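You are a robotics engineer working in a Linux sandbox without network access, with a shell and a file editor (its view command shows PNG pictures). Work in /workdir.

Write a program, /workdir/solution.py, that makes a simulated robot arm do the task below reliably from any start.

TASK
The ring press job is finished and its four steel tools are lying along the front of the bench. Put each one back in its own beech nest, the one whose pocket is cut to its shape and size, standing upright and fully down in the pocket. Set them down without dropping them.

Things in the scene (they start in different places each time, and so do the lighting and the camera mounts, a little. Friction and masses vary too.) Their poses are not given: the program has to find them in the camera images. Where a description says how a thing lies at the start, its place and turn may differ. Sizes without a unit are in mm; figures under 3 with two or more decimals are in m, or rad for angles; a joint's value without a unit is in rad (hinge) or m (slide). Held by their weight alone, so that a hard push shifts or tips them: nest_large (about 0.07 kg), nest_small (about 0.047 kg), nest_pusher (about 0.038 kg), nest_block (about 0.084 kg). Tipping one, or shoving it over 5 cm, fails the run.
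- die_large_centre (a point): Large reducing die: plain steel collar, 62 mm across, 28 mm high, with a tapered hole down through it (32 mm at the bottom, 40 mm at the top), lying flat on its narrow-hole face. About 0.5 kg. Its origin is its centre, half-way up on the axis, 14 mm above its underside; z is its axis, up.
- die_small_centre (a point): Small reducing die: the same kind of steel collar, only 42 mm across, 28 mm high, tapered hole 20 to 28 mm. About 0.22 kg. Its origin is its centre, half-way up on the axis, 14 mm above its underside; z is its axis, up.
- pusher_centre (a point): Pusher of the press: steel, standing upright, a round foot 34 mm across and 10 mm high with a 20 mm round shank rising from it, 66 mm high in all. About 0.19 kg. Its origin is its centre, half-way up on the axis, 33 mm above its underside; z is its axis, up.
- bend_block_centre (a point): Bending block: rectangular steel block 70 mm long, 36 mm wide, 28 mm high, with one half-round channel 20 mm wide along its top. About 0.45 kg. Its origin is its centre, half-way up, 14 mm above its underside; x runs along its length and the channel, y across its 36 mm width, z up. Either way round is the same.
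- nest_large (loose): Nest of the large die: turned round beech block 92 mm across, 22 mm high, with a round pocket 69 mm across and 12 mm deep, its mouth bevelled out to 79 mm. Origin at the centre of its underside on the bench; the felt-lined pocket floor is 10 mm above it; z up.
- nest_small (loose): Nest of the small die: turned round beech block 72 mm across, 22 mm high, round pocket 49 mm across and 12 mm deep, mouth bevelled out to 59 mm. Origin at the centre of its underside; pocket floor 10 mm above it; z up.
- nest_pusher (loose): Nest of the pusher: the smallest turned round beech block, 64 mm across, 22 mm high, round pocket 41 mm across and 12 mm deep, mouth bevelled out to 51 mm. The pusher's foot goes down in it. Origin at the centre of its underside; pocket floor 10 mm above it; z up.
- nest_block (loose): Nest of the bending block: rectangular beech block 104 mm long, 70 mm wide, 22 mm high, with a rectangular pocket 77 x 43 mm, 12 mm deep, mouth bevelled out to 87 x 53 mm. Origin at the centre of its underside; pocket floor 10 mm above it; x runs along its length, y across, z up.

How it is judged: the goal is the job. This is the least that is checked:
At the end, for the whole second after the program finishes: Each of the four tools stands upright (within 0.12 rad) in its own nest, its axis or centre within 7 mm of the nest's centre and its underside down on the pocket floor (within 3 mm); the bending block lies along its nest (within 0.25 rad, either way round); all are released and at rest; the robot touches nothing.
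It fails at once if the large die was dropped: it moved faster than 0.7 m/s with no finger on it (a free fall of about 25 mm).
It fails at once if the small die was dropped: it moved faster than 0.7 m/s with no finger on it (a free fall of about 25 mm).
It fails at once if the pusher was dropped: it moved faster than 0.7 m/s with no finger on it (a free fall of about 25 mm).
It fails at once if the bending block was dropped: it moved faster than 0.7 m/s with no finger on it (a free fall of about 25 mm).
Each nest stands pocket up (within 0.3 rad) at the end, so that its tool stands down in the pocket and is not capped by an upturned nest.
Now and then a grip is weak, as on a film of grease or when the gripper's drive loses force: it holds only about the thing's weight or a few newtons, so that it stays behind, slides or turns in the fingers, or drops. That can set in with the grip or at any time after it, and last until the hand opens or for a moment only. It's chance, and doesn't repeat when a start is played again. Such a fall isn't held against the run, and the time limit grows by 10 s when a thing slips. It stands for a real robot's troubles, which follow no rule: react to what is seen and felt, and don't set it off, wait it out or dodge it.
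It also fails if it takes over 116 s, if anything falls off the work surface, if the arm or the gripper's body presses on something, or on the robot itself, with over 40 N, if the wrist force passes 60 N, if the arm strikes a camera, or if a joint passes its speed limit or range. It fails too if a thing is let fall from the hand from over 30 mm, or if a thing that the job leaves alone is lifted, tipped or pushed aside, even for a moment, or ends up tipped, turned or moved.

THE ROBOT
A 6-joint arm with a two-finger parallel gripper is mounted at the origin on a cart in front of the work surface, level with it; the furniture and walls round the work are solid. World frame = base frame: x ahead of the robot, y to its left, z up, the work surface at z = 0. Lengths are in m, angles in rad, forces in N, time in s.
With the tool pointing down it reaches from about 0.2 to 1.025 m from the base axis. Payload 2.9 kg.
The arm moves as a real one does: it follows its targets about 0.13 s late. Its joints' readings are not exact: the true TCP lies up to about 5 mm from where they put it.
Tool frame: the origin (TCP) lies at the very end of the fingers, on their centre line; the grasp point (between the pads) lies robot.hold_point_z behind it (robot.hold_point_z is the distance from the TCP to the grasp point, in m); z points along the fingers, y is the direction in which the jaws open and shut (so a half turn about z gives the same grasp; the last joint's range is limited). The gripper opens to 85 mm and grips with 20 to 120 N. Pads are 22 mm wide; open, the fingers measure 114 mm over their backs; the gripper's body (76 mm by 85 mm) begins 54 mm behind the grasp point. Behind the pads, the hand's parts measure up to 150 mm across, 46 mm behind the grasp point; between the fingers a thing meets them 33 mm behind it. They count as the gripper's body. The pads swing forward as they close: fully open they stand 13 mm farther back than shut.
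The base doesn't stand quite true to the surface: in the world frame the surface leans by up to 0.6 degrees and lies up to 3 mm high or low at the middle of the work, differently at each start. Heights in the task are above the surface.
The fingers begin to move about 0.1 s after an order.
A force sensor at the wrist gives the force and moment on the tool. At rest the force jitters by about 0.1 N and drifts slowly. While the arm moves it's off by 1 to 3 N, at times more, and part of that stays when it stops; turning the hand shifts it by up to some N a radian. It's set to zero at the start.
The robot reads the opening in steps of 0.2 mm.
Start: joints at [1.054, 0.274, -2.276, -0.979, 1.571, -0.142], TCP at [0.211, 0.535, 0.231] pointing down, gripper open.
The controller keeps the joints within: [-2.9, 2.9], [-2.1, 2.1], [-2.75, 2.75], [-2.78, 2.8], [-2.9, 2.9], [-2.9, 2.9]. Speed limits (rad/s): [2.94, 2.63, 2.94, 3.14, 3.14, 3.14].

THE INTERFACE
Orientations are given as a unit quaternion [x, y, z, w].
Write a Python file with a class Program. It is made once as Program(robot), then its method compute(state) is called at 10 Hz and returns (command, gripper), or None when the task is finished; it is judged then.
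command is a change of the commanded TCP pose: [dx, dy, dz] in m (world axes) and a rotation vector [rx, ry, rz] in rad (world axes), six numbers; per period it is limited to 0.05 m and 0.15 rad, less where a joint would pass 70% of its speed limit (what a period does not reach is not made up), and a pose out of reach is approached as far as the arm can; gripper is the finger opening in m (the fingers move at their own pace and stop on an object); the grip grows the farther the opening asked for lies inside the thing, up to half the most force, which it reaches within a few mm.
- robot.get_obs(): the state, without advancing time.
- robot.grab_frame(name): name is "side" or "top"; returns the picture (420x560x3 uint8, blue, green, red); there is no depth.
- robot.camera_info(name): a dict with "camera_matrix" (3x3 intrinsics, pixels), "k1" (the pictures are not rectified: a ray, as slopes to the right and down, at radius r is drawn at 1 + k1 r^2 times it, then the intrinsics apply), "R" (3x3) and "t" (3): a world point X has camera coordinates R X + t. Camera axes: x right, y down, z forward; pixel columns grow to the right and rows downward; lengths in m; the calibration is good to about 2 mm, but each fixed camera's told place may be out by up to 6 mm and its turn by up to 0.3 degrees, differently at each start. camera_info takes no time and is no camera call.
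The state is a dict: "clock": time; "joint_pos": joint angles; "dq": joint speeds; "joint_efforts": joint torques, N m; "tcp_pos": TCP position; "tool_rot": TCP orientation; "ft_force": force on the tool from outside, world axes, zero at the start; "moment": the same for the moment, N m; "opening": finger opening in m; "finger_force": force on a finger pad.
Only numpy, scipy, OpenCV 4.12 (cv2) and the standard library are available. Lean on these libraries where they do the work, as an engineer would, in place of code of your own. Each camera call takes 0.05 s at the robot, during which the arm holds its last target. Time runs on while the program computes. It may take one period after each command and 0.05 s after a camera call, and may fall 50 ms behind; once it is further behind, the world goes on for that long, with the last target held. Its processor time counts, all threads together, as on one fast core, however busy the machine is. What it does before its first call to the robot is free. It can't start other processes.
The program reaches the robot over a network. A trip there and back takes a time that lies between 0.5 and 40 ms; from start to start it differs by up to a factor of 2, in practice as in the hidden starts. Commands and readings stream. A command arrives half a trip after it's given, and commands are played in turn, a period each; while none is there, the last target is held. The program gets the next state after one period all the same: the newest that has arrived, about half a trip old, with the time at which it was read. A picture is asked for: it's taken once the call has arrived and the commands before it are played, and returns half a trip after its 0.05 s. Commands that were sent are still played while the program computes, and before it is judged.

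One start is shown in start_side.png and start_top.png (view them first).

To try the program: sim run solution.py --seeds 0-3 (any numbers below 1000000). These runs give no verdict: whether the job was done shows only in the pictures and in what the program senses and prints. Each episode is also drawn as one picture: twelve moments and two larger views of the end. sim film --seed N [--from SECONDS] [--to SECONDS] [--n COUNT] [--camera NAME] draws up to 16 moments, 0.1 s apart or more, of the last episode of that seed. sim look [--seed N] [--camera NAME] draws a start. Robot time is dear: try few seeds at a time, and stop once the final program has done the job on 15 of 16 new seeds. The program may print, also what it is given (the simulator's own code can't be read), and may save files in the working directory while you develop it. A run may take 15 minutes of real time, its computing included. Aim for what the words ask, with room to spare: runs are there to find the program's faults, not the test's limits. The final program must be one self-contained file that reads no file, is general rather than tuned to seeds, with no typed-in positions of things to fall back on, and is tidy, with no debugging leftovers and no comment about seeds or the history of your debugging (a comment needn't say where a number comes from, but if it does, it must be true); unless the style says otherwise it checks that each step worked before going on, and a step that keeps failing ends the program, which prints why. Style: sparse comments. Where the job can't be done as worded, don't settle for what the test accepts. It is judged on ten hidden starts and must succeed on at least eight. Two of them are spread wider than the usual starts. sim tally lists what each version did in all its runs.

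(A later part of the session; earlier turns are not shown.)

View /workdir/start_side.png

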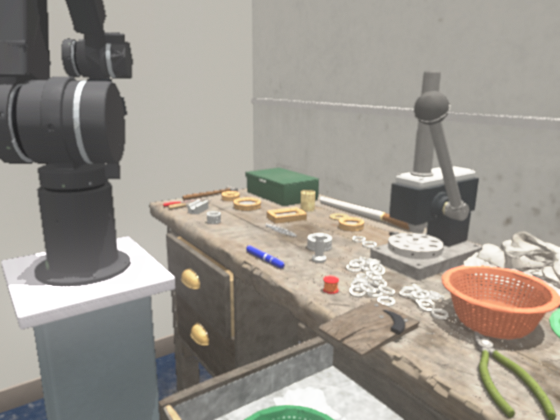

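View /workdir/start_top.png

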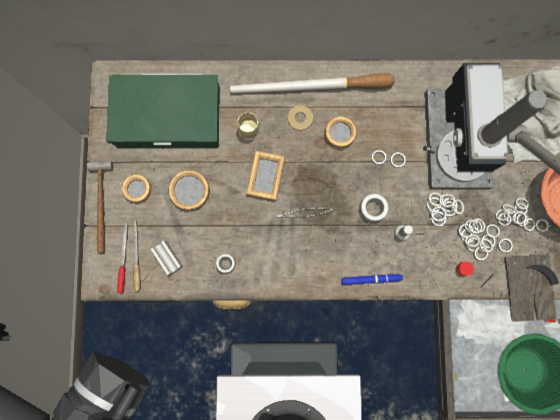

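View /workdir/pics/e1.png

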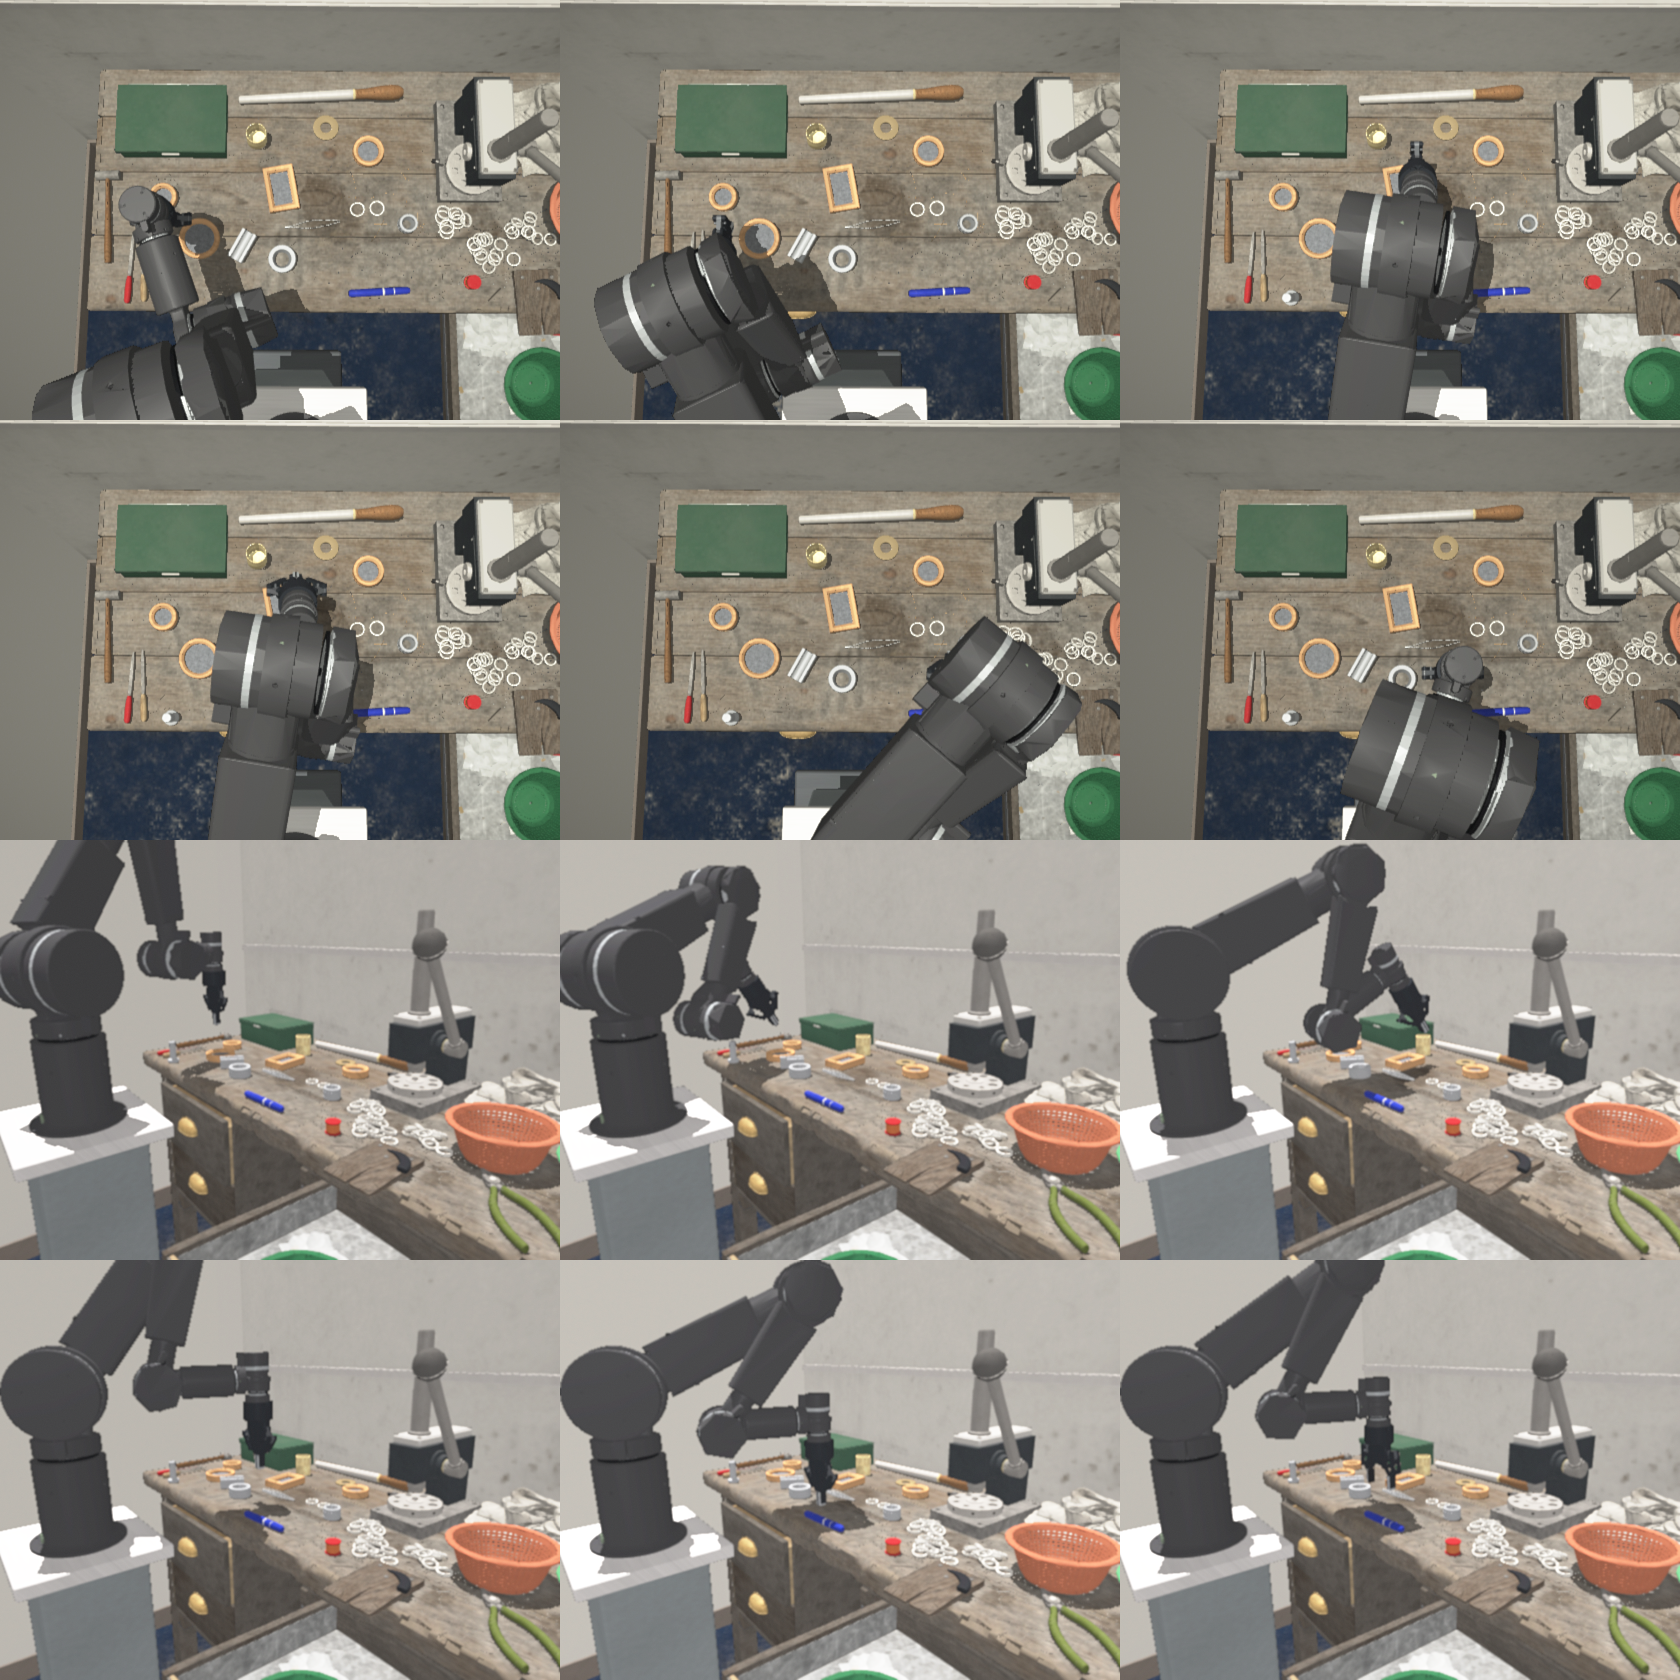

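```bash
cd /workdir; python3 - <<'EOF'
import pickle,numpy as np,cv2
log,shots,info=pickle.load(open('/workdir/data/exp1.pkl','rb'))
def proj(i,X):
    c=X@i['R'].T+i['t']; s=c[...,:2]/c[...,2:]; s=s*(1+i['k1']*(s**2).sum(-1,keepdims=True)); K=i['camera_matrix']
    return s*[K[0,0],K[1,1]]+K[:2,2]
out=[]
for k,c in [(1,1),(2,1),(3,1),(4,1),(6,1),(8,1),(3,0),(4,0)]:
    n=('top','side')[c]; u,v=proj(info[n],shots[k][2]['tcp_pos']); 
    u0,v0=int(u)-25,int(v)-(40 if c else 15)
    im=cv2.resize(shots[k][c][v0:v0+55,u0:u0+50],None,fx=8,fy=8,interpolation=cv2.INTER_NEAREST)
    im=(255*(im/255.)**.6).astype(np.uint8)
    cv2.circle(im,(int((u-u0+.5)*8),int((v-v0+.5)*8)),3,(0,0,255),-1); out.append(im)
    print(k,shots[k][2]['joint_pos'].round(2))
cv2.imwrite('pics/e2.png',np.vstack([np.hstack(out[:4]),np.hstack(out[4:])]))
# fit kinematics
from scipy.optimize import least_squares
from scipy.spatial.transform import Rotation as Rot
Q=np.array([s['joint_pos'] for s in log]); P=np.array([s['tcp_pos'] for s in log]); R=Rot.from_quat([s['tool_rot'] for s in log])
def fk(a):
    q1,q2,q3,q4=Q.T[:4]; a2=q2;a3=q2-q3;a4=a3+q4
    r=a[0]+a[1]*np.sin(a2)+a[2]*np.sin(a3)+a[3]*np.sin(a4); z=a[4]+a[1]*np.cos(a2)+a[2]*np.cos(a3)+a[3]*np.cos(a4)
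    return np.c_[r*np.cos(q1)-a[5]*np.sin(q1),r*np.sin(q1)+a[5]*np.cos(q1),z]+a[6]*R.as_matrix()[:,:,2]
f=least_squares(lambda a:(fk(a)-P).ravel(),np.ones(7)*.2); print(f.x.round(4),np.abs(f.fun).max())
EOF
```

View /workdir/pics/e2.png

```text
1 [ 0.35  0.63 -2.37 -1.43  1.57  0.35]
2 [ 0.44  1.17 -2.46 -2.56  1.35 -1.19]
3 [-0.15  1.11 -2.28 -2.37  1.65 -1.7 ]
4 [-0.15  1.11 -2.28 -2.37  1.65 -0.13]
6 [-0.35  0.67 -2.73 -1.82  1.57 -0.35]
8 [-0.35  0.96 -2.7  -2.09  1.57 -0.35]
3 [-0.15  1.11 -2.28 -2.37  1.65 -1.7 ]
4 [-0.15  1.11 -2.28 -2.37  1.65 -0.13]
[0.     0.458  0.3667 0.2407 0.3215 0.0815 0.2269] 2.706168622523819e-16
```

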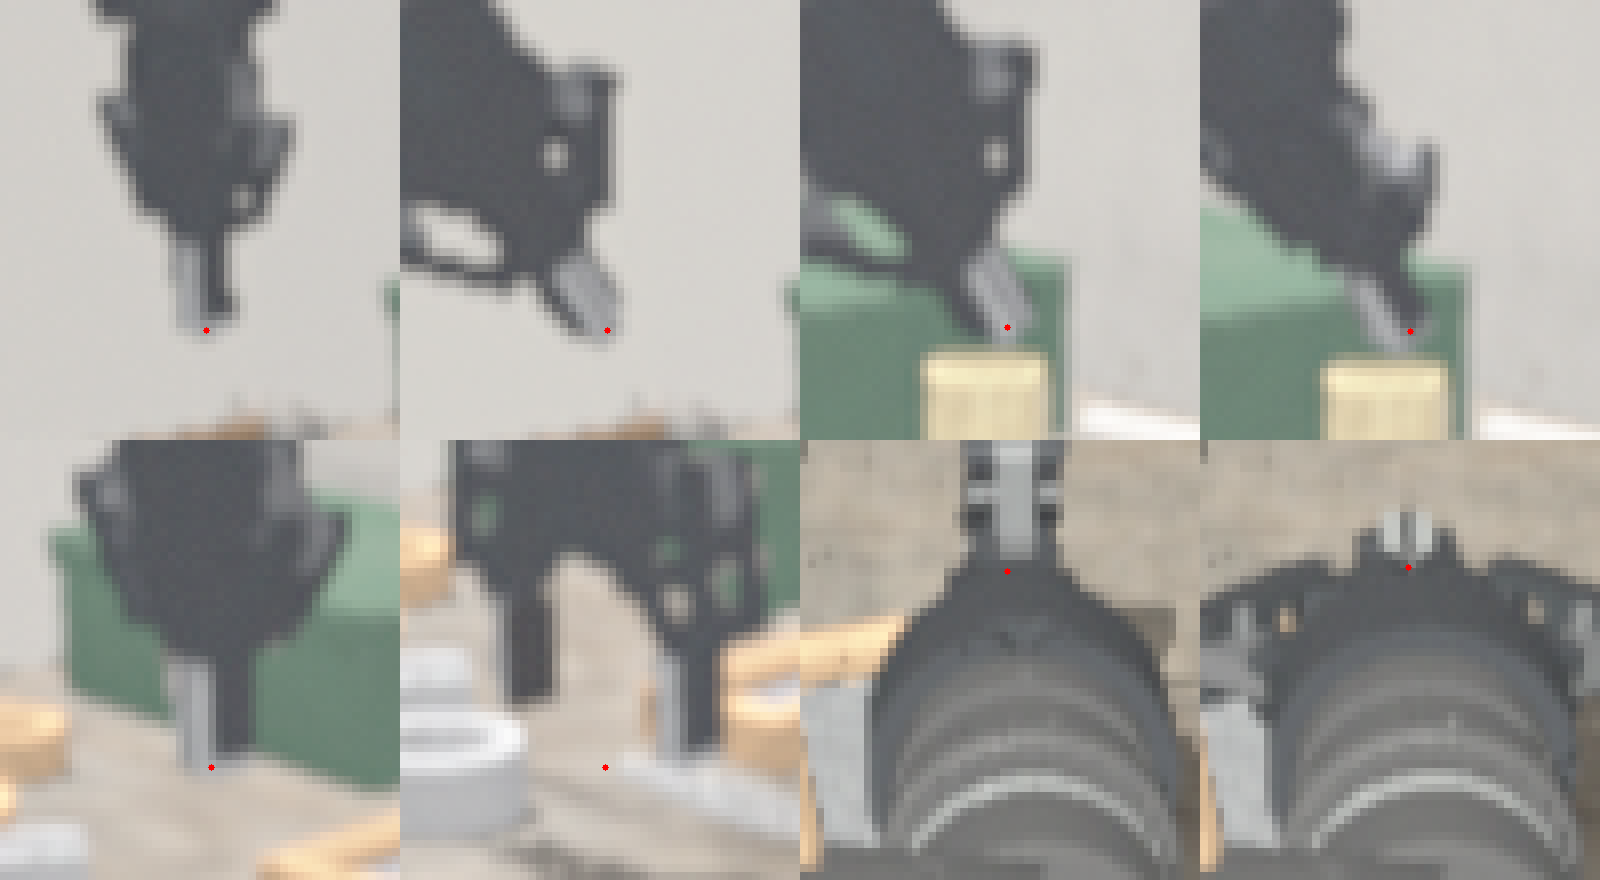

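```bash
cd /workdir; cat > dev/vis.py <<'EOF'
from dataclasses import dataclass

import cv2
import numpy as np
from scipy.optimize import least_squares
from scipy.spatial.transform import Rotation
from scipy.special import expit

MM = 1e-3
CELL = 2 * MM
GRID_X = np.arange(0.30, 0.86, CELL)
GRID_Y = np.arange(-0.50, 0.52, CELL)
GRID = np.stack(np.meshgrid(GRID_X, GRID_Y, indexing="ij"), -1)


class Shape:
    """A stack of cross-sections: (height, outer half sizes, hole half sizes) in mm."""

    def __init__(self, boxy, layers):
        self.boxy = boxy
        self.z = np.array([l[0] for l in layers]) * MM
        self.outer = np.array([np.broadcast_to(l[1], 2) for l in layers]) * MM
        self.hole = np.array([np.broadcast_to(l[2], 2) for l in layers]) * MM
        self.height = self.z[-1]
        self.radius = np.hypot(*self.outer[0]) if boxy else self.outer[0, 0]

    def distances(self, xy, pose, layer=slice(None)):
        """Signed distances of points (layer, point, 2) to the outlines and to the holes."""
        x, y = xy[..., 0] - pose[0], xy[..., 1] - pose[1]
        outer, hole = self.outer[layer, None], self.hole[layer, None]
        if not self.boxy:
            r = np.hypot(x, y)
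            return r - outer[..., 0], r - hole[..., 0]
        c, s = np.cos(pose[2]), np.sin(pose[2])
        u, v = np.abs(c * x + s * y), np.abs(c * y - s * x)
        return [np.maximum(u - h[..., 0], v - h[..., 1]) for h in (outer, hole)]


SOLID = -50


def die(radius, hole_low, hole_top):
    return Shape(False, [(z, radius, hole_low + (hole_top - hole_low) * z / 28) for z in (0, 7, 14, 21, 28)])


def nest(outer, pocket):
    return Shape(np.ndim(outer) > 0, [(0, outer, pocket), (10, outer, pocket), (17, outer, pocket),
                                      (22, outer, np.add(pocket, 5))])

TOOLS = {
    "large die": die(31, 16, 20),
    "small die": die(21, 10, 14),
    "pusher": Shape(False, [(0, 17, SOLID), (10, 17, SOLID)] + [(z, 10, SOLID) for z in range(26, 67, 8)]),
    "bending block": Shape(True, [(z, (35, 18), (99, w)) for z, w in ((0, SOLID), (9, SOLID), (18, SOLID), (21, 7), (28, 10))]),
}
NESTS = {"large die": nest(46, 34.5), "small die": nest(36, 24.5), "pusher": nest(32, 20.5), "bending block": nest((52, 35), (38.5, 21.5))}


class Camera:
    def __init__(self, info):
        self.K, self.k1 = np.array(info["camera_matrix"]), info["k1"]
        self.R = np.array(info["R"])
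        self.origin = -self.R.T @ info["t"]

    def project(self, points):
        c = (points - self.origin) @ self.R.T
        s = c[..., :2] / c[..., 2:]
        return s * (1 + self.k1 * (s * s).sum(-1, keepdims=True)) * self.K[[0, 1], [0, 1]] + self.K[:2, 2]

    def rays(self, pixels):
        s = (pixels - self.K[:2, 2]) / self.K[[0, 1], [0, 1]]
        s = s / (1 + self.k1 * (s * s).sum(-1, keepdims=True))
        return np.concatenate([s, np.ones_like(s[..., :1])], -1) @ self.R

    def at_height(self, pixels, z):
        d = self.rays(pixels)
        return self.origin[:2] + d[..., :2] / d[..., 2:] * (np.asarray(z)[..., None] - self.origin[2])


class View:
    def __init__(self, camera, image):
        self.camera = camera
        self.log = np.log(image.astype(np.float32) + 8)
        self.tint = self.log[..., 0] - self.log[..., 2]

    def plan(self, channel, z):
        uv = self.camera.project(np.dstack([GRID, np.full(GRID.shape[:2], z)]))
        return cv2.remap(channel, uv.astype(np.float32), None, cv2.INTER_LINEAR, borderMode=cv2.BORDER_REPLICATE)

    def candidates(self, shape, plan, count, sign):
        n = int(shape.radius / CELL) + 4
        k = np.arange(-n, n + 1) * CELL
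        xy = np.stack(np.meshgrid(k, k, indexing="ij"), -1).reshape(-1, 2)
        yaws = np.arange(0, np.pi, np.pi / 12) if shape.boxy else [0.0]
        scores = []
        for yaw in yaws:
            outer, hole = shape.distances(xy, (0, 0, yaw), 0)
            template = expit(-np.maximum(outer, -hole) / MM).reshape(2 * n + 1, -1).astype(np.float32)
            scores.append(cv2.matchTemplate(plan, sign * template, cv2.TM_CCOEFF_NORMED))
        best, turn = np.max(scores, 0), np.argmax(scores, 0)
        found = []
        for _ in range(count):
            i, j = np.unravel_index(best.argmax(), best.shape)
            found.append(np.r_[GRID[i + n, j + n], yaws[turn[i, j]]])
            cv2.circle(best, (int(j), int(i)), n, -1, -1)
        return found

    def fit(self, shape, pose, is_nest):
        for margin in (8 * MM, 5 * MM):
            u, v = np.round(self.camera.project(np.r_[pose[:2], shape.height / 2])).astype(int)
            n = int(shape.radius / CELL) + 10
            h, w = self.tint.shape
            px = np.mgrid[max(u - n, 0):min(u + n + 1, w), max(v - n, 0):min(v + n + 1, h)].reshape(2, -1).T
            xy = self.camera.at_height(px, shape.z[:, None])
            near = shape.distances(xy, pose)[0].min(0) < margin
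            px, xy = px[near], xy[:, near]
            tint = self.tint[px[:, 1], px[:, 0]]

            def solve(p):
                outer, hole = shape.distances(xy, p)
                body = expit(-np.maximum(outer, -hole).min(0) / BLUR)
                basis = [np.ones_like(body), body]
                if is_nest:
                    basis.append(expit(-hole.max(0) / BLUR))
                A = np.transpose(basis)
                c = np.linalg.lstsq(A, tint, rcond=None)[0]
                return A @ c - tint, c
            free = 3 if shape.boxy else 2
            p = least_squares(lambda p: solve(p)[0], pose[:free], x_scale=[MM, MM, .03][:free], loss="soft_l1", f_scale=.04, max_nfev=10, xtol=1e-4).x
            pose = np.r_[p, 0][:3]
        res, c = solve(pose)
        return pose, 1 - res.var() / tint.var(), c
BLUR = 0.9 * MM
EOF
cat > dev/tvis.py <<'EOF'
import sys,glob,pickle,time; sys.path.insert(0,'dev')
from vis import *
np.set_printoptions(precision=3,suppress=True,linewidth=200)
allp={}
for f in sorted(glob.glob('data/s*.pkl')):
    d=pickle.load(open(f,'rb')); t=time.process_time()
    v=View(Camera(d['top_info']),d['top']); plan=v.plan(v.tint,.015); b=np.median(plan); plan=np.clip(plan,b-.45,b+.35)
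    line=f[-7:-4]
    for k,s in NESTS.items():
        r=sorted([v.fit(s,p,True) for p in v.candidates(s,plan,2,-1)],key=lambda r:-r[1])
        line+=' N %.2f/%.2f'%(r[0][1],r[1][1]); allp.setdefault('N'+k,[]).append(np.r_[r[0][0],np.hypot(*r[0][0][:2]),r[0][1],r[1][1],r[0][2]])
    plan=np.clip(plan,b-.1,b+.35)
    for k in NESTS:
        plan[NESTS[k].distances(GRID.reshape(-1,2),allp['N'+k][-1],0)[0].reshape(plan.shape)<.003]=b
    for k,s in TOOLS.items():
        r=sorted([v.fit(s,p,False) for p in v.candidates(s,plan,3,1)],key=lambda r:-r[1])
        line+=' T %.2f/%.2f (%.2f/%.2f)'%(r[0][1],r[1][1],r[0][2][1],r[1][2][1]); allp.setdefault(k,[]).append(np.r_[r[0][0],np.hypot(*r[0][0][:2]),r[0][1],r[1][1],r[0][2]])
    print(line,'%.2fs'%(time.process_time()-t))
for k,a in allp.items(): print(k,'\n',np.min(a,0),'\n',np.max(a,0))
EOF
OMP_NUM_THREADS=1 python3 dev/tvis.py
```

```text
000 N 0.97/0.42 N 0.95/0.51 N 0.94/0.44 N 0.96/0.22 T 0.95/0.12 (0.14/0.04) T 0.90/0.32 (0.17/0.06) T 0.96/0.45 (0.20/0.02) T 0.93/0.31 (0.17/0.11) 0.66s
001 N 0.95/0.15 N 0.95/0.44 N 0.96/0.49 N 0.96/0.23 T 0.95/0.06 (0.16/0.03) T 0.96/0.25 (0.18/0.09) T 0.82/0.19 (0.17/0.07) T 0.96/0.28 (0.19/0.07) 0.53s
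002 N 0.96/0.15 N 0.95/0.51 N 0.92/0.54 N 0.95/0.14 T 0.93/0.41 (0.16/-0.34) T 0.95/0.35 (0.12/0.11) T 0.97/0.22 (0.17/0.07) T 0.96/0.40 (0.13/0.07) 0.62s
003 N 0.94/0.13 N 0.95/0.46 N 0.94/0.44 N 0.95/0.23 T 0.92/0.11 (0.13/0.03) T 0.95/0.35 (0.15/0.09) T 0.97/0.36 (0.17/0.19) T 0.96/0.35 (0.14/0.07) 0.54s
004 N 0.95/0.15 N 0.93/0.41 N 0.93/0.45 N 0.92/0.22 T 0.95/0.08 (0.19/0.05) T 0.95/0.42 (0.21/0.12) T 0.97/0.41 (0.18/0.24) T 0.97/0.27 (0.17/0.09) 0.58s
005 N 0.94/0.16 N 0.93/0.47 N 0.89/0.49 N 0.90/0.14 T 0.92/0.21 (0.26/0.04) T 0.92/0.37 (0.24/0.13) T 0.89/0.36 (0.19/0.25) T 0.85/0.28 (0.22/0.10) 0.69s
006 N 0.94/0.15 N 0.92/0.46 N 0.95/0.61 N 0.91/0.21 T 0.93/0.49 (0.13/-0.35) T 0.95/0.30 (0.16/0.07) T 0.95/0.22 (0.16/0.07) T 0.91/0.34 (0.16/0.09) 0.57s
007 N 0.97/0.15 N 0.97/0.53 N 0.94/0.47 N 0.93/0.21 T 0.94/0.44 (0.13/-0.41) T 0.93/0.37 (0.14/0.11) T 0.88/0.30 (0.15/0.16) T 0.95/0.32 (0.16/0.12) 0.62s
008 N 0.90/0.15 N 0.87/0.44 N 0.92/0.39 N 0.88/0.14 T 0.91/0.08 (0.30/0.11) T 0.90/0.30 (0.29/0.15) T 0.86/0.36 (0.26/0.26) T 0.90/0.32 (0.25/0.12) 0.67s
009 N 0.95/0.15 N 0.95/0.46 N 0.96/0.49 N 0.93/0.15 T 0.96/0.50 (0.17/-0.41) T 0.96/0.38 (0.20/0.09) T 0.96/0.34 (0.17/0.02) T 0.97/0.32 (0.18/0.11) 0.65s
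010 N 0.96/0.09 N 0.95/0.45 N 0.97/0.48 N 0.97/0.21 T 0.97/0.49 (0.20/-0.38) T 0.96/0.32 (0.19/0.09) T 0.97/0.32 (0.19/0.17) T 0.96/0.44 (0.22/0.09) 0.52s
011 N 0.96/0.15 N 0.95/0.49 N 0.97/0.46 N 0.97/0.21 T 0.96/0.10 (0.18/0.03) T 0.89/0.39 (0.14/0.07) T 0.96/0.18 (0.13/0.06) T 0.95/0.30 (0.17/0.06) 0.40s
012 N 0.94/0.15 N 0.95/0.53 N 0.92/0.47 N 0.93/0.20 T 0.96/0.47 (0.21/-0.37) T 0.96/0.40 (0.16/0.13) T 0.97/0.43 (0.17/0.23) T 0.91/0.31 (0.17/0.11) 0.37s
013 N 0.97/0.17 N 0.97/0.53 N 0.95/0.46 N 0.96/0.20 T 0.95/0.45 (0.16/-0.40) T 0.95/0.29 (0.15/0.06) T 0.97/0.16 (0.14/0.04) T 0.96/0.31 (0.18/0.08) 0.40s
014 N 0.95/0.09 N 0.94/0.47 N 0.97/0.54 N 0.97/0.21 T 0.93/0.51 (0.18/-0.39) T 0.95/0.39 (0.19/0.09) T 0.96/0.40 (0.16/0.02) T 0.94/0.35 (0.20/0.07) 0.40s
015 N 0.95/0.09 N 0.92/0.45 N 0.94/0.47 N 0.90/0.21 T 0.94/0.13 (0.19/0.04) T 0.90/0.38 (0.17/0.11) T 0.93/0.43 (0.21/0.02) T 0.35/0.28 (0.12/0.02) 0.50s
016 N 0.96/0.16 N 0.93/0.50 N 0.92/0.52 N 0.93/0.20 T 0.96/0.48 (0.19/-0.39) T 0.95/0.44 (0.17/0.14) T 0.96/0.37 (0.15/0.02) T 0.94/0.27 (0.15/0.08) 0.41s
017 N 0.97/0.57 N 0.97/0.49 N 0.96/0.46 N 0.97/0.22 T 0.97/0.48 (0.20/-0.38) T 0.94/0.34 (0.18/0.12) T 0.96/0.34 (0.15/0.02) T 0.94/0.28 (0.16/0.06) 0.41s
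018 N 0.94/0.15 N 0.95/0.50 N 0.95/0.49 N 0.96/0.19 T 0.97/0.08 (0.19/0.03) T 0.96/0.28 (0.21/0.09) T 0.98/0.36 (0.20/0.02) T 0.96/0.41 (0.17/0.09) 0.41s
019 N 0.94/0.15 N 0.96/0.56 N 0.94/0.43 N 0.96/0.20 T 0.88/0.43 (0.14/-0.37) T 0.95/0.27 (0.12/0.08) T 0.92/0.27 (0.16/0.15) T 0.91/0.31 (0.14/0.11) 0.36s
020 N 0.97/0.15 N 0.97/0.48 N 0.98/0.48 N 0.95/0.21 T 0.93/0.50 (0.15/-0.41) T 0.93/0.34 (0.12/0.09) T 0.94/0.23 (0.15/0.06) T 0.94/0.29 (0.13/0.04) 0.45s
021 N 0.97/0.15 N 0.95/0.53 N 0.94/0.49 N 0.94/0.22 T 0.93/0.47 (0.14/-0.36) T 0.94/0.28 (0.16/0.07) T 0.96/0.40 (0.16/0.02) T 0.96/0.33 (0.15/0.09) 0.61s
022 N 0.91/0.16 N 0.89/0.43 N 0.91/0.46 N 0.88/0.22 T 0.94/0.09 (0.23/0.03) T 0.94/0.34 (0.21/0.11) T 0.95/0.42 (0.25/0.22) T 0.91/0.31 (0.23/0.12) 0.63s
023 N 0.96/0.09 N 0.98/0.51 N 0.95/0.42 N 0.98/0.20 T 0.94/0.53 (0.15/-0.39) T 0.96/0.23 (0.21/0.09) T 0.94/0.20 (0.17/0.07) T 0.93/0.35 (0.14/0.07) 0.57s
024 N 0.94/0.15 N 0.90/0.44 N 0.93/0.44 N 0.92/0.15 T 0.94/0.46 (0.19/-0.37) T 0.89/0.33 (0.15/0.13) T 0.95/0.34 (0.18/0.02) T 0.91/0.23 (0.17/0.08) 0.55s
025 N 0.95/0.10 N 0.92/0.46 N 0.96/0.43 N 0.89/0.24 T 0.89/0.57 (0.16/-0.36) T 0.92/0.38 (0.15/0.08) T 0.96/0.49 (0.15/0.02) T 0.90/0.38 (0.14/0.09) 0.57s
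026 N 0.97/0.16 N 0.96/0.49 N 0.96/0.40 N 0.96/0.21 T 0.95/0.51 (0.18/-0.41) T 0.91/0.29 (0.17/0.06) T 0.96/0.25 (0.15/0.13) T 0.95/0.28 (0.19/0.06) 0.63s
027 N 0.94/0.09 N 0.96/0.53 N 0.92/0.43 N 0.96/0.24 T 0.96/0.10 (0.21/0.03) T 0.94/0.40 (0.18/0.11) T 0.98/0.28 (0.23/0.03) T 0.96/0.30 (0.16/0.10) 0.66s
028 N 0.94/0.01 N 0.95/0.50 N 0.96/0.46 N 0.94/0.23 T 0.91/0.10 (0.17/0.03) T 0.94/0.32 (0.13/0.06) T 0.96/0.30 (0.15/0.04) T 0.90/0.33 (0.15/0.13) 0.47s
029 N 0.97/0.15 N 0.95/0.48 N 0.96/0.42 N 0.96/0.25 T 0.97/0.07 (0.20/0.02) T 0.97/0.24 (0.19/0.07) T 0.97/0.32 (0.21/0.16) T 0.97/0.35 (0.21/0.07) 0.41s
030 N 0.96/0.15 N 0.98/0.46 N 0.97/0.48 N 0.97/0.21 T 0.96/0.10 (0.17/0.03) T 0.88/0.41 (0.14/0.08) T 0.94/0.14 (0.15/0.03) T 0.96/0.27 (0.12/0.06) 0.44s
031 N 0.94/0.15 N 0.93/0.51 N 0.93/0.29 N 0.94/0.18 T 0.90/0.45 (0.19/-0.35) T 0.88/0.28 (0.22/0.12) T 0.79/0.25 (0.15/0.03) T 0.85/0.34 (0.17/0.12) 0.42s
032 N 0.96/0.15 N 0.94/0.52 N 0.91/0.44 N 0.94/0.24 T 0.94/0.09 (0.16/0.04) T 0.94/0.38 (0.16/0.09) T 0.92/0.42 (0.15/0.23) T 0.86/0.32 (0.13/0.12) 0.41s
033 N 0.96/0.12 N 0.96/0.45 N 0.97/0.49 N 0.96/0.21 T 0.94/0.08 (0.15/0.03) T 0.95/0.32 (0.14/0.08) T 0.97/0.19 (0.12/0.06) T 0.96/0.38 (0.17/0.08) 0.48s
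034 N 0.94/0.15 N 0.93/0.43 N 0.94/0.43 N 0.92/0.22 T 0.91/0.47 (0.16/-0.32) T 0.92/0.39 (0.18/0.12) T 0.89/0.17 (0.17/0.04) T 0.92/0.35 (0.17/0.08) 0.68s
035 N 0.96/0.16 N 0.94/0.49 N 0.96/0.45 N 0.97/0.19 T 0.95/0.50 (0.19/-0.34) T 0.93/0.41 (0.16/0.11) T 0.96/0.39 (0.15/0.02) T 0.94/0.34 (0.16/0.09) 0.60s
036 N 0.95/0.05 N 0.96/0.44 N 0.95/0.46 N 0.94/0.14 T 0.97/0.46 (0.19/-0.34) T 0.95/0.31 (0.23/0.12) T 0.97/0.33 (0.19/0.02) T 0.95/0.34 (0.17/0.11) 0.65s
037 N 0.96/0.16 N 0.96/0.45 N 0.97/0.42 N 0.94/0.23 T 0.95/0.03 (0.18/-0.10) T 0.96/0.32 (0.18/0.09) T 0.98/0.43 (0.19/0.02) T 0.96/0.28 (0.19/0.10) 0.64s
038 N 0.96/0.09 N 0.93/0.47 N 0.95/0.50 N 0.96/0.23 T 0.94/0.08 (0.14/0.04) T 0.95/0.35 (0.15/0.11) T 0.97/0.13 (0.19/0.04) T 0.93/0.33 (0.17/0.09) 0.62s
039 N 0.95/0.10 N 0.96/0.50 N 0.92/0.48 N 0.95/0.20 T 0.96/0.10 (0.19/0.04) T 0.96/0.36 (0.23/0.11) T 0.97/0.39 (0.23/0.23) T 0.96/0.28 (0.18/0.10) 0.69s
Nlarge die 
 [ 0.485 -0.225  0.     0.52   0.904  0.009 -0.332 -0.427  0.154] 
 [ 0.72   0.324  0.     0.722  0.975  0.571 -0.125 -0.209  0.293]
Nsmall die 
 [ 0.443 -0.247  0.     0.489  0.87   0.408 -0.337 -0.453  0.147] 
 [ 0.702  0.339  0.     0.712  0.977  0.563 -0.111 -0.207  0.299]
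Npusher 
 [ 0.439 -0.265  0.     0.52   0.892  0.293 -0.301 -0.45   0.142] 
 [ 0.722  0.333  0.     0.722  0.982  0.612 -0.095 -0.307  0.285]
Nbending block 
 [ 0.469 -0.25  -0.124  0.522  0.878  0.138 -0.297 -0.431  0.151] 
 [ 0.7    0.336  3.006  0.72   0.978  0.247 -0.103 -0.231  0.293]
large die 
 [ 0.379 -0.264  0.     0.422  0.876  0.028 -0.314  0.129] 
 [ 0.558  0.277  0.     0.595  0.969  0.567 -0.124  0.297]
small die 
 [ 0.385 -0.325  0.     0.42   0.881  0.234 -0.295  0.116] 
 [ 0.542  0.294  0.     0.614  0.973  0.443 -0.113  0.294]
pusher 
 [ 0.35  -0.343  0.     0.431  0.794  0.13  -0.292  0.122] 
 [ 0.534  0.293  0.     0.6    0.983  0.489 -0.101  0.257]
bending block 
 [ 0.355 -0.321 -0.108  0.414  0.354  0.234 -0.326  0.121] 
 [ 0.785  0.275  2.631  0.812  0.973  0.441 -0.12   0.25 ]
```

```bash
cd /workdir; cat > dev/exp2.py <<'EOF'
import numpy as np, pickle, sys
sys.path.insert(0,'/workdir/dev')
from scipy.spatial.transform import Rotation as Rot
def down(yaw): return Rot.from_euler('z',yaw)*Rot.from_euler('x',np.pi)
class Program:
    def __init__(self, robot):
        self.r = robot; self.g=self.main(); self.grip=.085; self.log=[]; self.shots=[]
    def compute(self, s):
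        self.s=s; self.log.append(s)
        try: c=next(self.g)
        except StopIteration:
            pickle.dump((self.log,self.shots,{n:self.r.camera_info(n) for n in('top','side')}),open('/workdir/data/exp2.pkl','wb')); return None
        s['cmd']=self.p.copy()
        return c,self.grip
    def step(self,p,R):
        c=np.r_[p-self.p,(R*self.R.inv()).as_rotvec()]; self.p=p; self.R=R
        yield c
    def move(self,p,R,v=.3):
        p=np.array(p,float); p0=self.p; R0=self.R; w=(R*R0.inv()).as_rotvec(); L=np.linalg.norm(p-p0)
        n=int(np.ceil(10*max(1.5*L/v,1.5*np.linalg.norm(w)/1.2,np.sqrt(6*L/.7))))
        for i in range(1,n+1):
            u=i/n; u=u*u*(3-2*u)
            yield from self.step(p0+(p-p0)*u,Rot.from_rotvec(w*u)*R0)
    def wait(self,n):
        for i in range(n): yield np.zeros(6)
    def shot(self):
        self.shots.append((self.r.grab_frame('top'),None,self.r.get_obs()))
    def touch(self,v):
        f0=self.s['ft_force'].copy()
        for i in range(60):
            if self.s['ft_force'][2]-f0[2]>2.5: break
            yield from self.step(self.p-[0,0,v/10],self.R)
        print('touch',self.s['clock'],self.s['opening'],self.s['tcp_pos'])
        yield from self.step(self.p+[0,0,.002],self.R); yield from self.wait(3)
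    def main(self):
        self.p=self.s['tcp_pos'].copy(); self.R=Rot.from_quat(self.s['tool_rot'])
        self.shot(); self.grip=0
        for p,az,roll in [((.52,.28,.14),.7,0),((.70,.03,.14),.2,0),((.58,-.24,.14),-.2,0),((.58,-.24,.14),-.2,-np.pi/2),((.70,.03,.14),.2,-np.pi/2)]:
            R=Rot.from_euler('z',az)*Rot.from_euler('x',-1.0)*down(np.pi/2+roll)
            yield from self.move(p,R); yield from self.wait(4); self.shot()
        yield from self.move((.5,-.08,.1),down(0))
        yield from self.move((.5,-.08,.006),down(0),.15); yield from self.wait(4)
        yield from self.touch(.004)
        self.grip=.04; yield from self.wait(6); yield from self.touch(.004)
        self.grip=.062; yield from self.wait(6); yield from self.touch(.004)
        self.grip=.078; yield from self.wait(6); yield from self.touch(.004)
        yield from self.move((.5,-.08,.06),down(0),.15); self.grip=.042
        from vis import View,Camera,TOOLS
        v=View(Camera(self.r.camera_info('top')),self.shots[0][0])
        q=v.fit(TOOLS['large die'],np.r_[v.camera.at_height(np.array([282.,258]),.028),0],False)[0]; print(q)
        yield from self.move((q[0],q[1],.06),down(0)); yield from self.move((q[0],q[1],.034),down(0),.15); yield from self.wait(4)
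        yield from self.touch(.004)
        yield from self.move((q[0],q[1],.06),down(0),.15)
EOF
sim run dev/exp2.py --seeds 0; python3 - <<'EOF'
import pickle,numpy as np,cv2,sys
sys.path.insert(0,'dev'); from vis import *
np.set_printoptions(precision=2,suppress=True,linewidth=200)
log,shots,info=pickle.load(open('/workdir/data/exp2.pkl','rb'))
for i,s in enumerate(log[:-1]):
  if max(abs(x['ft_force'][2]) for x in log[max(i-1,0):i+3])>2.5: print('%.2f'%s['clock'],s['cmd']*1e3,(s['tcp_pos'])*1e3,s['ft_force'],'%.1f %.1f'%(s['opening']*1e3,s['finger_force']))
cam=Camera(info['top']); out=[]
for im,_,s in shots[1:]:
    u,v=cam.project(s['tcp_pos']); u0,v0=int(u)-35,int(v)-21
    z=cv2.resize(im[v0:v0+42,u0:u0+56],None,fx=10,fy=10,interpolation=cv2.INTER_NEAREST)
    cv2.circle(z,(int((u-u0+.5)*10),int((v-v0+.5)*10)),3,(0,0,255),-1); out.append(np.hstack([im,z])); print(s['joint_pos'],s['dq'])
out.append(out[0]*0)
cv2.imwrite('/workdir/pics/e1.png',np.vstack([np.hstack(out[i:i+2]) for i in (0,2,4)]))
EOF
```

View /workdir/pics/e1.png

```text
seed 0: ran (28.17 s)
  peaks (forces smoothed over 0.04 s; joint_speed as a share of its limit): {'wrist_N': 51.88, 'joint_speed': 0.4}
  printed:
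    touch 14.6667 -0.0 [ 0.50062353 -0.07972847  0.00608819]
    touch 16.4667 0.039894000000000006 [ 0.50050486 -0.08375077  0.00598227]
    touch 18.6667 0.061912 [ 0.50118701 -0.07984894  0.00260827]
    touch 20.8667 0.078044 [ 0.49893454 -0.07937897 -0.00155391]
    [0.43812808 0.02987603 0.        ]
    touch 25.8667 0.042074 [0.43829798 0.03025548 0.02781726]
seed 0 drawn, picture: /workdir/pics/film_44_0.png
1 run
14.47 [500.  -80.    4.8] [500.62 -79.7    7.15] [ 0.51 -0.71  0.07] 0.0 0.0
14.57 [500.  -80.    4.4] [500.85 -79.78   7.  ] [ 0.42 -0.86  0.31] 0.0 0.0
14.67 [500.  -80.    6.4] [500.62 -79.73   6.09] [-0.07 -0.98  5.84] -0.0 2.3
14.77 [500.  -80.    6.4] [500.78 -79.75   5.81] [-2.53  0.71 15.56] -0.0 6.5
14.87 [500.  -80.    6.4] [500.75 -79.74   5.81] [-2.71  0.73 15.49] -0.0 6.4
14.97 [500.  -80.    6.4] [500.78 -79.77   5.84] [-2.68  0.59 15.59] -0.0 6.4
15.07 [500.  -80.    6.4] [500.82 -79.76   5.85] [-2.68  0.69 15.48] -0.0 6.4
15.17 [500.  -80.    6.4] [500.78 -79.76   5.82] [-2.73  0.65 15.58] -0.0 6.4
15.27 [500.  -80.    6.4] [500.26 -81.84   5.84] [-11.26 -33.55  19.91] 11.8 14.2
15.37 [500.  -80.    6.4] [499.6  -84.2    5.83] [-21.53 -44.83  19.4 ] 26.6 18.7
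15.47 [500.  -80.    6.4] [499.76 -84.65   5.96] [ -0.44 -30.28  27.04] 39.5 14.3
15.57 [500.  -80.    6.4] [499.75 -84.62   5.97] [  0.04 -29.26  26.  ] 39.7 13.8
15.67 [500. -80.   6.] [499.76 -84.64   5.96] [ -0.01 -29.33  25.95] 39.7 13.8
15.77 [500.  -80.    5.6] [499.75 -84.64   5.97] [  0.03 -29.4   26.12] 39.7 13.8
15.87 [500.  -80.    5.2] [499.77 -84.65   5.97] [ -0.   -29.23  26.03] 39.7 13.8
15.97 [500.  -80.    4.8] [499.73 -84.62   5.93] [ -0.09 -29.2   25.46] 39.7 13.7
16.07 [500.  -80.    4.4] [499.93 -84.7    6.06] [ -7.48 -25.85  22.85] 39.9 12.2
16.17 [500. -80.   4.] [499.97 -84.69   6.07] [ -7.33 -24.57  22.43] 39.9 12.0
16.27 [500.  -80.    3.6] [500.36 -83.81   6.18] [ -5.22 -17.26  16.51] 39.9 8.6
16.37 [500.  -80.    3.2] [500.4  -83.74   6.11] [ -6.24 -16.16  21.32] 39.9 10.9
16.47 [500.  -80.    5.2] [500.5  -83.75   5.98] [ -9.83 -15.38  31.9 ] 39.9 16.3
16.57 [500.  -80.    5.2] [500.55 -83.76   5.87] [-11.85 -14.75  38.01] 39.9 19.3
16.67 [500.  -80.    5.2] [500.53 -83.78   5.88] [-11.93 -14.85  38.  ] 39.9 19.4
16.77 [500.  -80.    5.2] [500.54 -83.76   5.9 ] [-11.98 -14.97  37.94] 39.9 19.4
16.87 [500.  -80.    5.2] [500.53 -83.79   5.88] [-11.92 -14.79  37.9 ] 39.9 19.4
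16.97 [500.  -80.    5.2] [500.53 -83.8    5.88] [-12.   -14.92  37.91] 39.9 19.4
17.07 [500.  -80.    5.2] [500.62 -82.39   5.51] [ 0.77 -0.16  0.15] 51.9 0.0
18.47 [500.  -80.    0.8] [501.66 -80.04   4.89] [ 0.73 -0.97 -0.07] 61.9 0.0
18.57 [500.  -80.    0.4] [501.12 -79.86   3.29] [ 0.53 -0.52  0.27] 61.9 0.0
18.67 [500.  -80.    2.4] [501.19 -79.85   2.61] [-3.74  1.   19.12] 61.9 9.6
18.77 [500.  -80.    2.4] [501.23 -79.85   2.49] [-6.82  1.88 26.57] 62.1 13.3
18.87 [500.  -80.    2.4] [501.23 -79.85   2.48] [-6.63  1.88 26.63] 62.1 13.4
18.97 [500.  -80.    2.4] [501.21 -79.87   2.47] [-6.85  2.02 26.58] 62.1 13.4
19.07 [500.  -80.    2.4] [501.24 -79.86   2.5 ] [-6.71  1.91 26.56] 62.1 13.4
19.17 [500.  -80.    2.4] [501.22 -79.84   2.47] [-6.56  1.99 26.56] 62.1 13.4
19.27 [500.  -80.    2.4] [501.15 -79.84   2.4 ] [ 0.71 -0.17 -0.03] 73.5 0.0
20.67 [500. -80.  -2.] [499.65 -79.63  -0.07] [ 1.01 -0.47 -0.44] 78.0 0.0
20.77 [500.  -80.   -2.4] [499.07 -79.48  -1.12] [ 0.57 -0.39  0.06] 78.0 0.0
20.87 [500.  -80.   -0.4] [498.93 -79.38  -1.55] [ 1.43 -0.66  3.81] 78.0 1.8
20.97 [500.  -80.   -0.4] [499.21 -79.48  -1.72] [-5.99  1.28  9.41] 78.0 4.8
21.07 [500.  -80.   -0.4] [499.27 -79.52  -1.71] [-5.48  1.53  9.26] 78.0 4.6
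21.17 [500.  -80.   -0.4] [499.23 -79.49  -1.73] [-5.52  1.55  9.27] 78.0 4.6
21.27 [500.  -80.    2.2] [499.28 -79.52  -1.7 ] [-5.47  1.6   9.27] 78.0 4.6
21.37 [500.   -80.     9.04] [499.3  -79.51  -1.7 ] [-5.48  1.56  9.24] 78.0 4.6
21.47 [500.   -80.    18.71] [499.17 -79.47  -1.58] [-2.93  0.62  3.86] 78.0 2.2
21.57 [500.  -80.   29.8] [500.09 -79.76   2.22] [ 0.89 -0.19 -1.5 ] 78.0 0.0
25.67 [438.13  29.88  27.2 ] [438.26  30.25  28.55] [ 0.66 -0.65  0.19] 42.1 0.0
25.77 [438.13  29.88  26.8 ] [438.28  30.25  28.17] [ 0.66 -0.59  0.49] 42.1 0.0
25.87 [438.13  29.88  28.8 ] [438.3   30.26  27.82] [-1.39 -0.08  5.73] 42.1 2.7
25.97 [438.13  29.88  28.8 ] [438.41  30.26  27.75] [-2.34  0.18 11.84] 42.1 5.7
26.07 [438.13  29.88  28.8 ] [438.43  30.23  27.75] [-2.21  0.13 11.86] 42.1 5.7
26.17 [438.13  29.88  28.8 ] [438.4   30.24  27.72] [-2.31  0.24 11.88] 42.1 5.7
26.27 [438.13  29.88  31.11] [438.44  30.25  27.74] [-2.24  0.11 11.79] 42.1 5.7
26.37 [438.13  29.88  36.89] [438.42  30.21  27.75] [-2.26  0.11 11.78] 42.1 5.7
26.47 [438.13  29.88  44.4 ] [438.17  30.25  27.87] [ 1.53 -0.91  1.82] 42.1 0.8
[ 0.68  0.85 -2.31 -1.62  0.57 -1.61] [-0.   -0.   -0.01 -0.   -0.   -0.  ]
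[ 0.2   0.87 -1.99 -1.29  0.57 -1.57] [-0.  0.  0.  0. -0.  0.]
[-0.22  0.85 -2.21 -1.52  0.57 -1.6 ] [-0.  0.  0. -0.  0. -0.]
[-0.22  0.86 -2.21 -1.52  0.57 -0.03] [-0.  0.  0. -0.  0.  0.]
[ 0.2   0.87 -1.99 -1.3   0.57 -0.  ] [-0.  0. -0. -0.  0.  0.]
```

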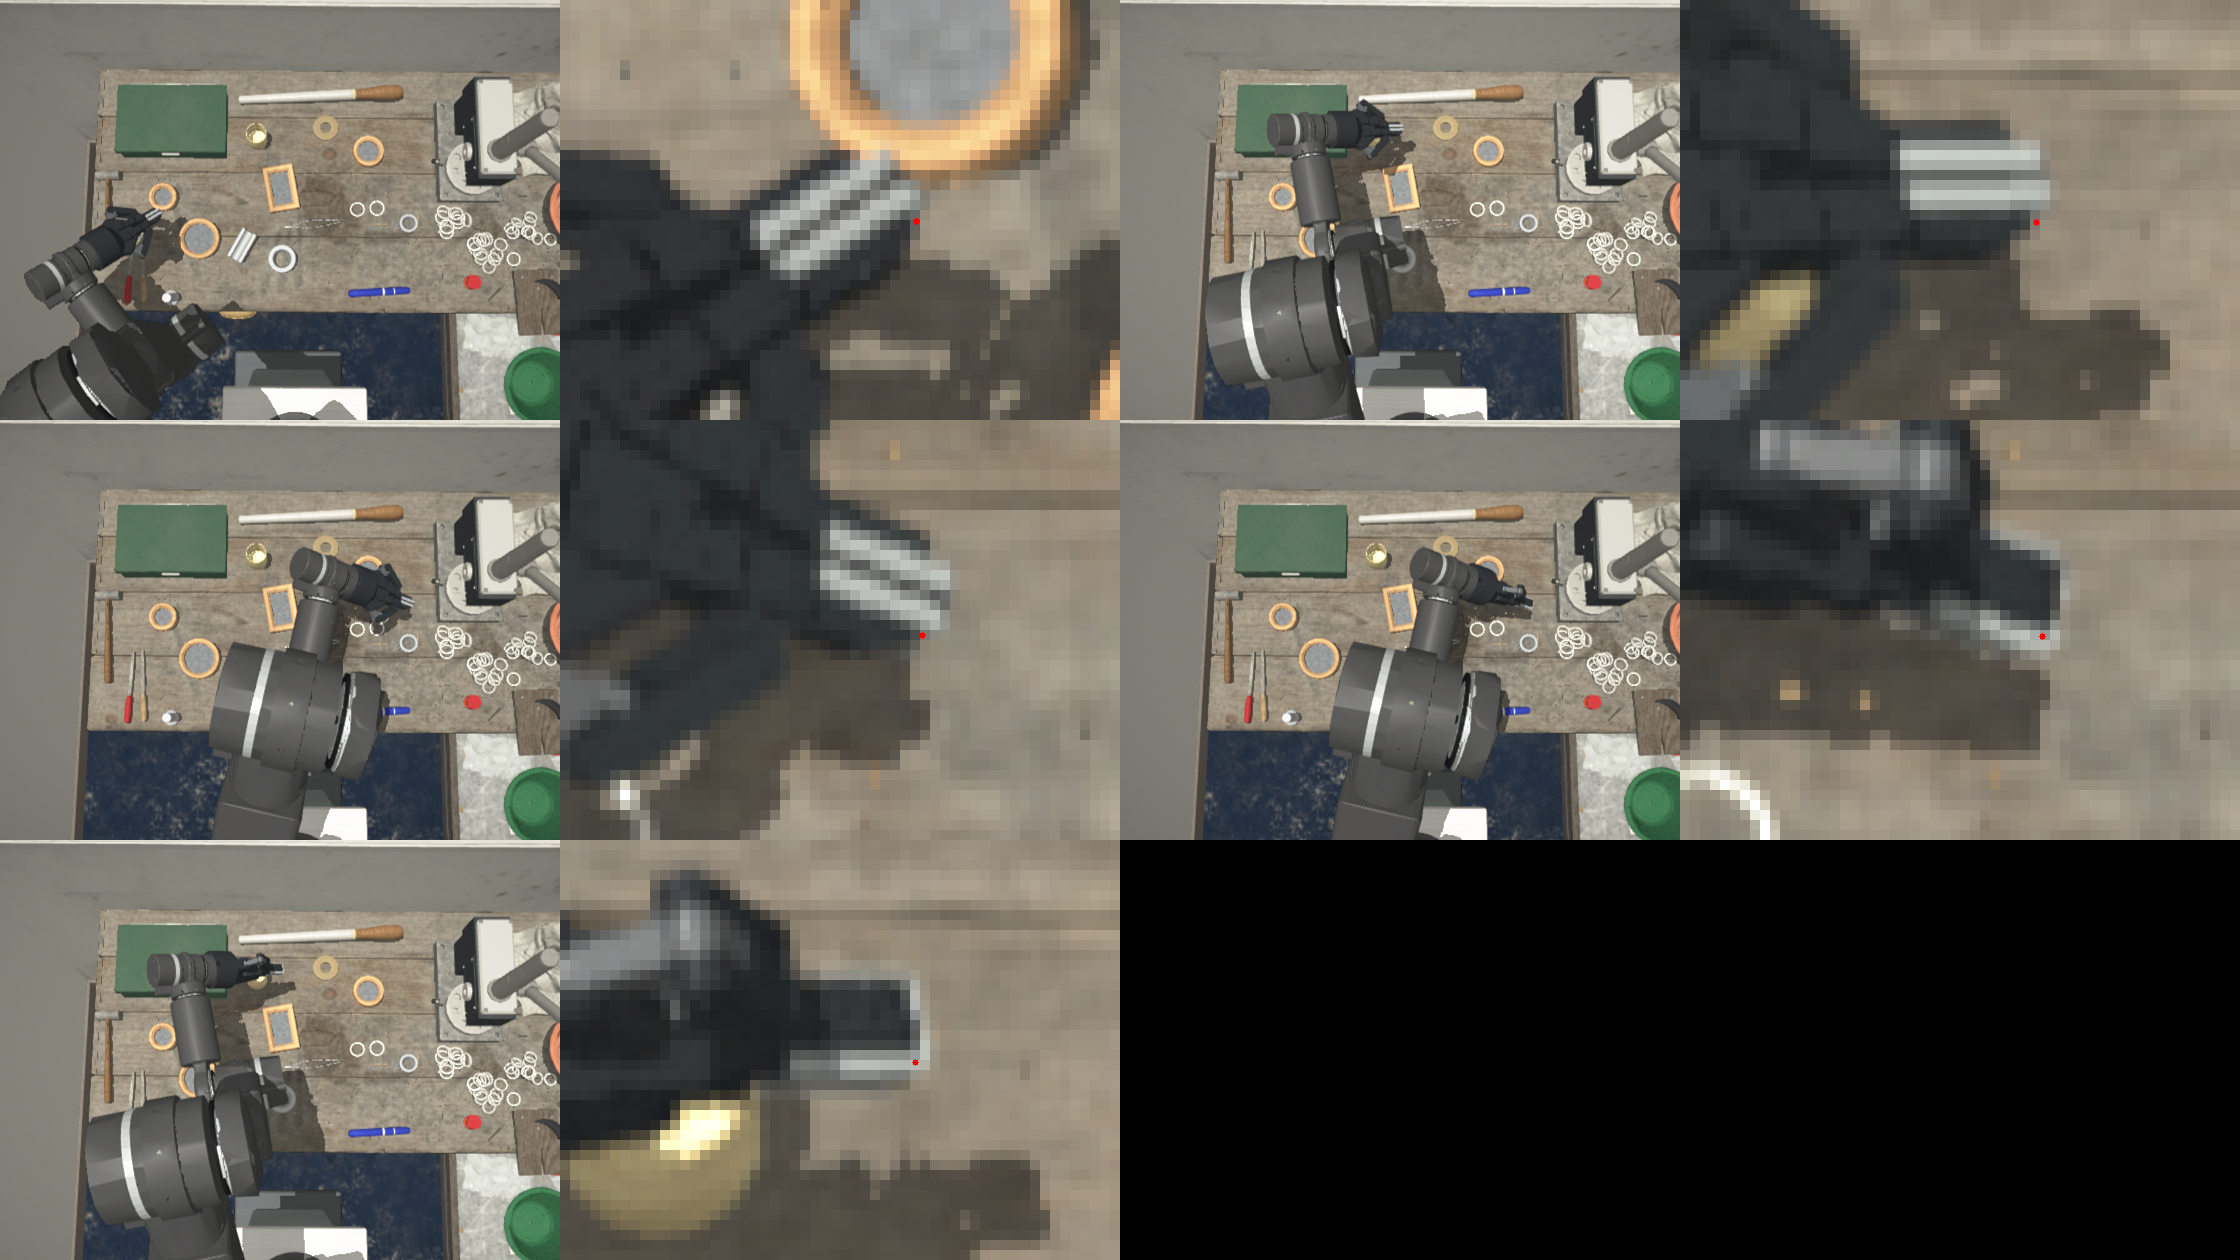

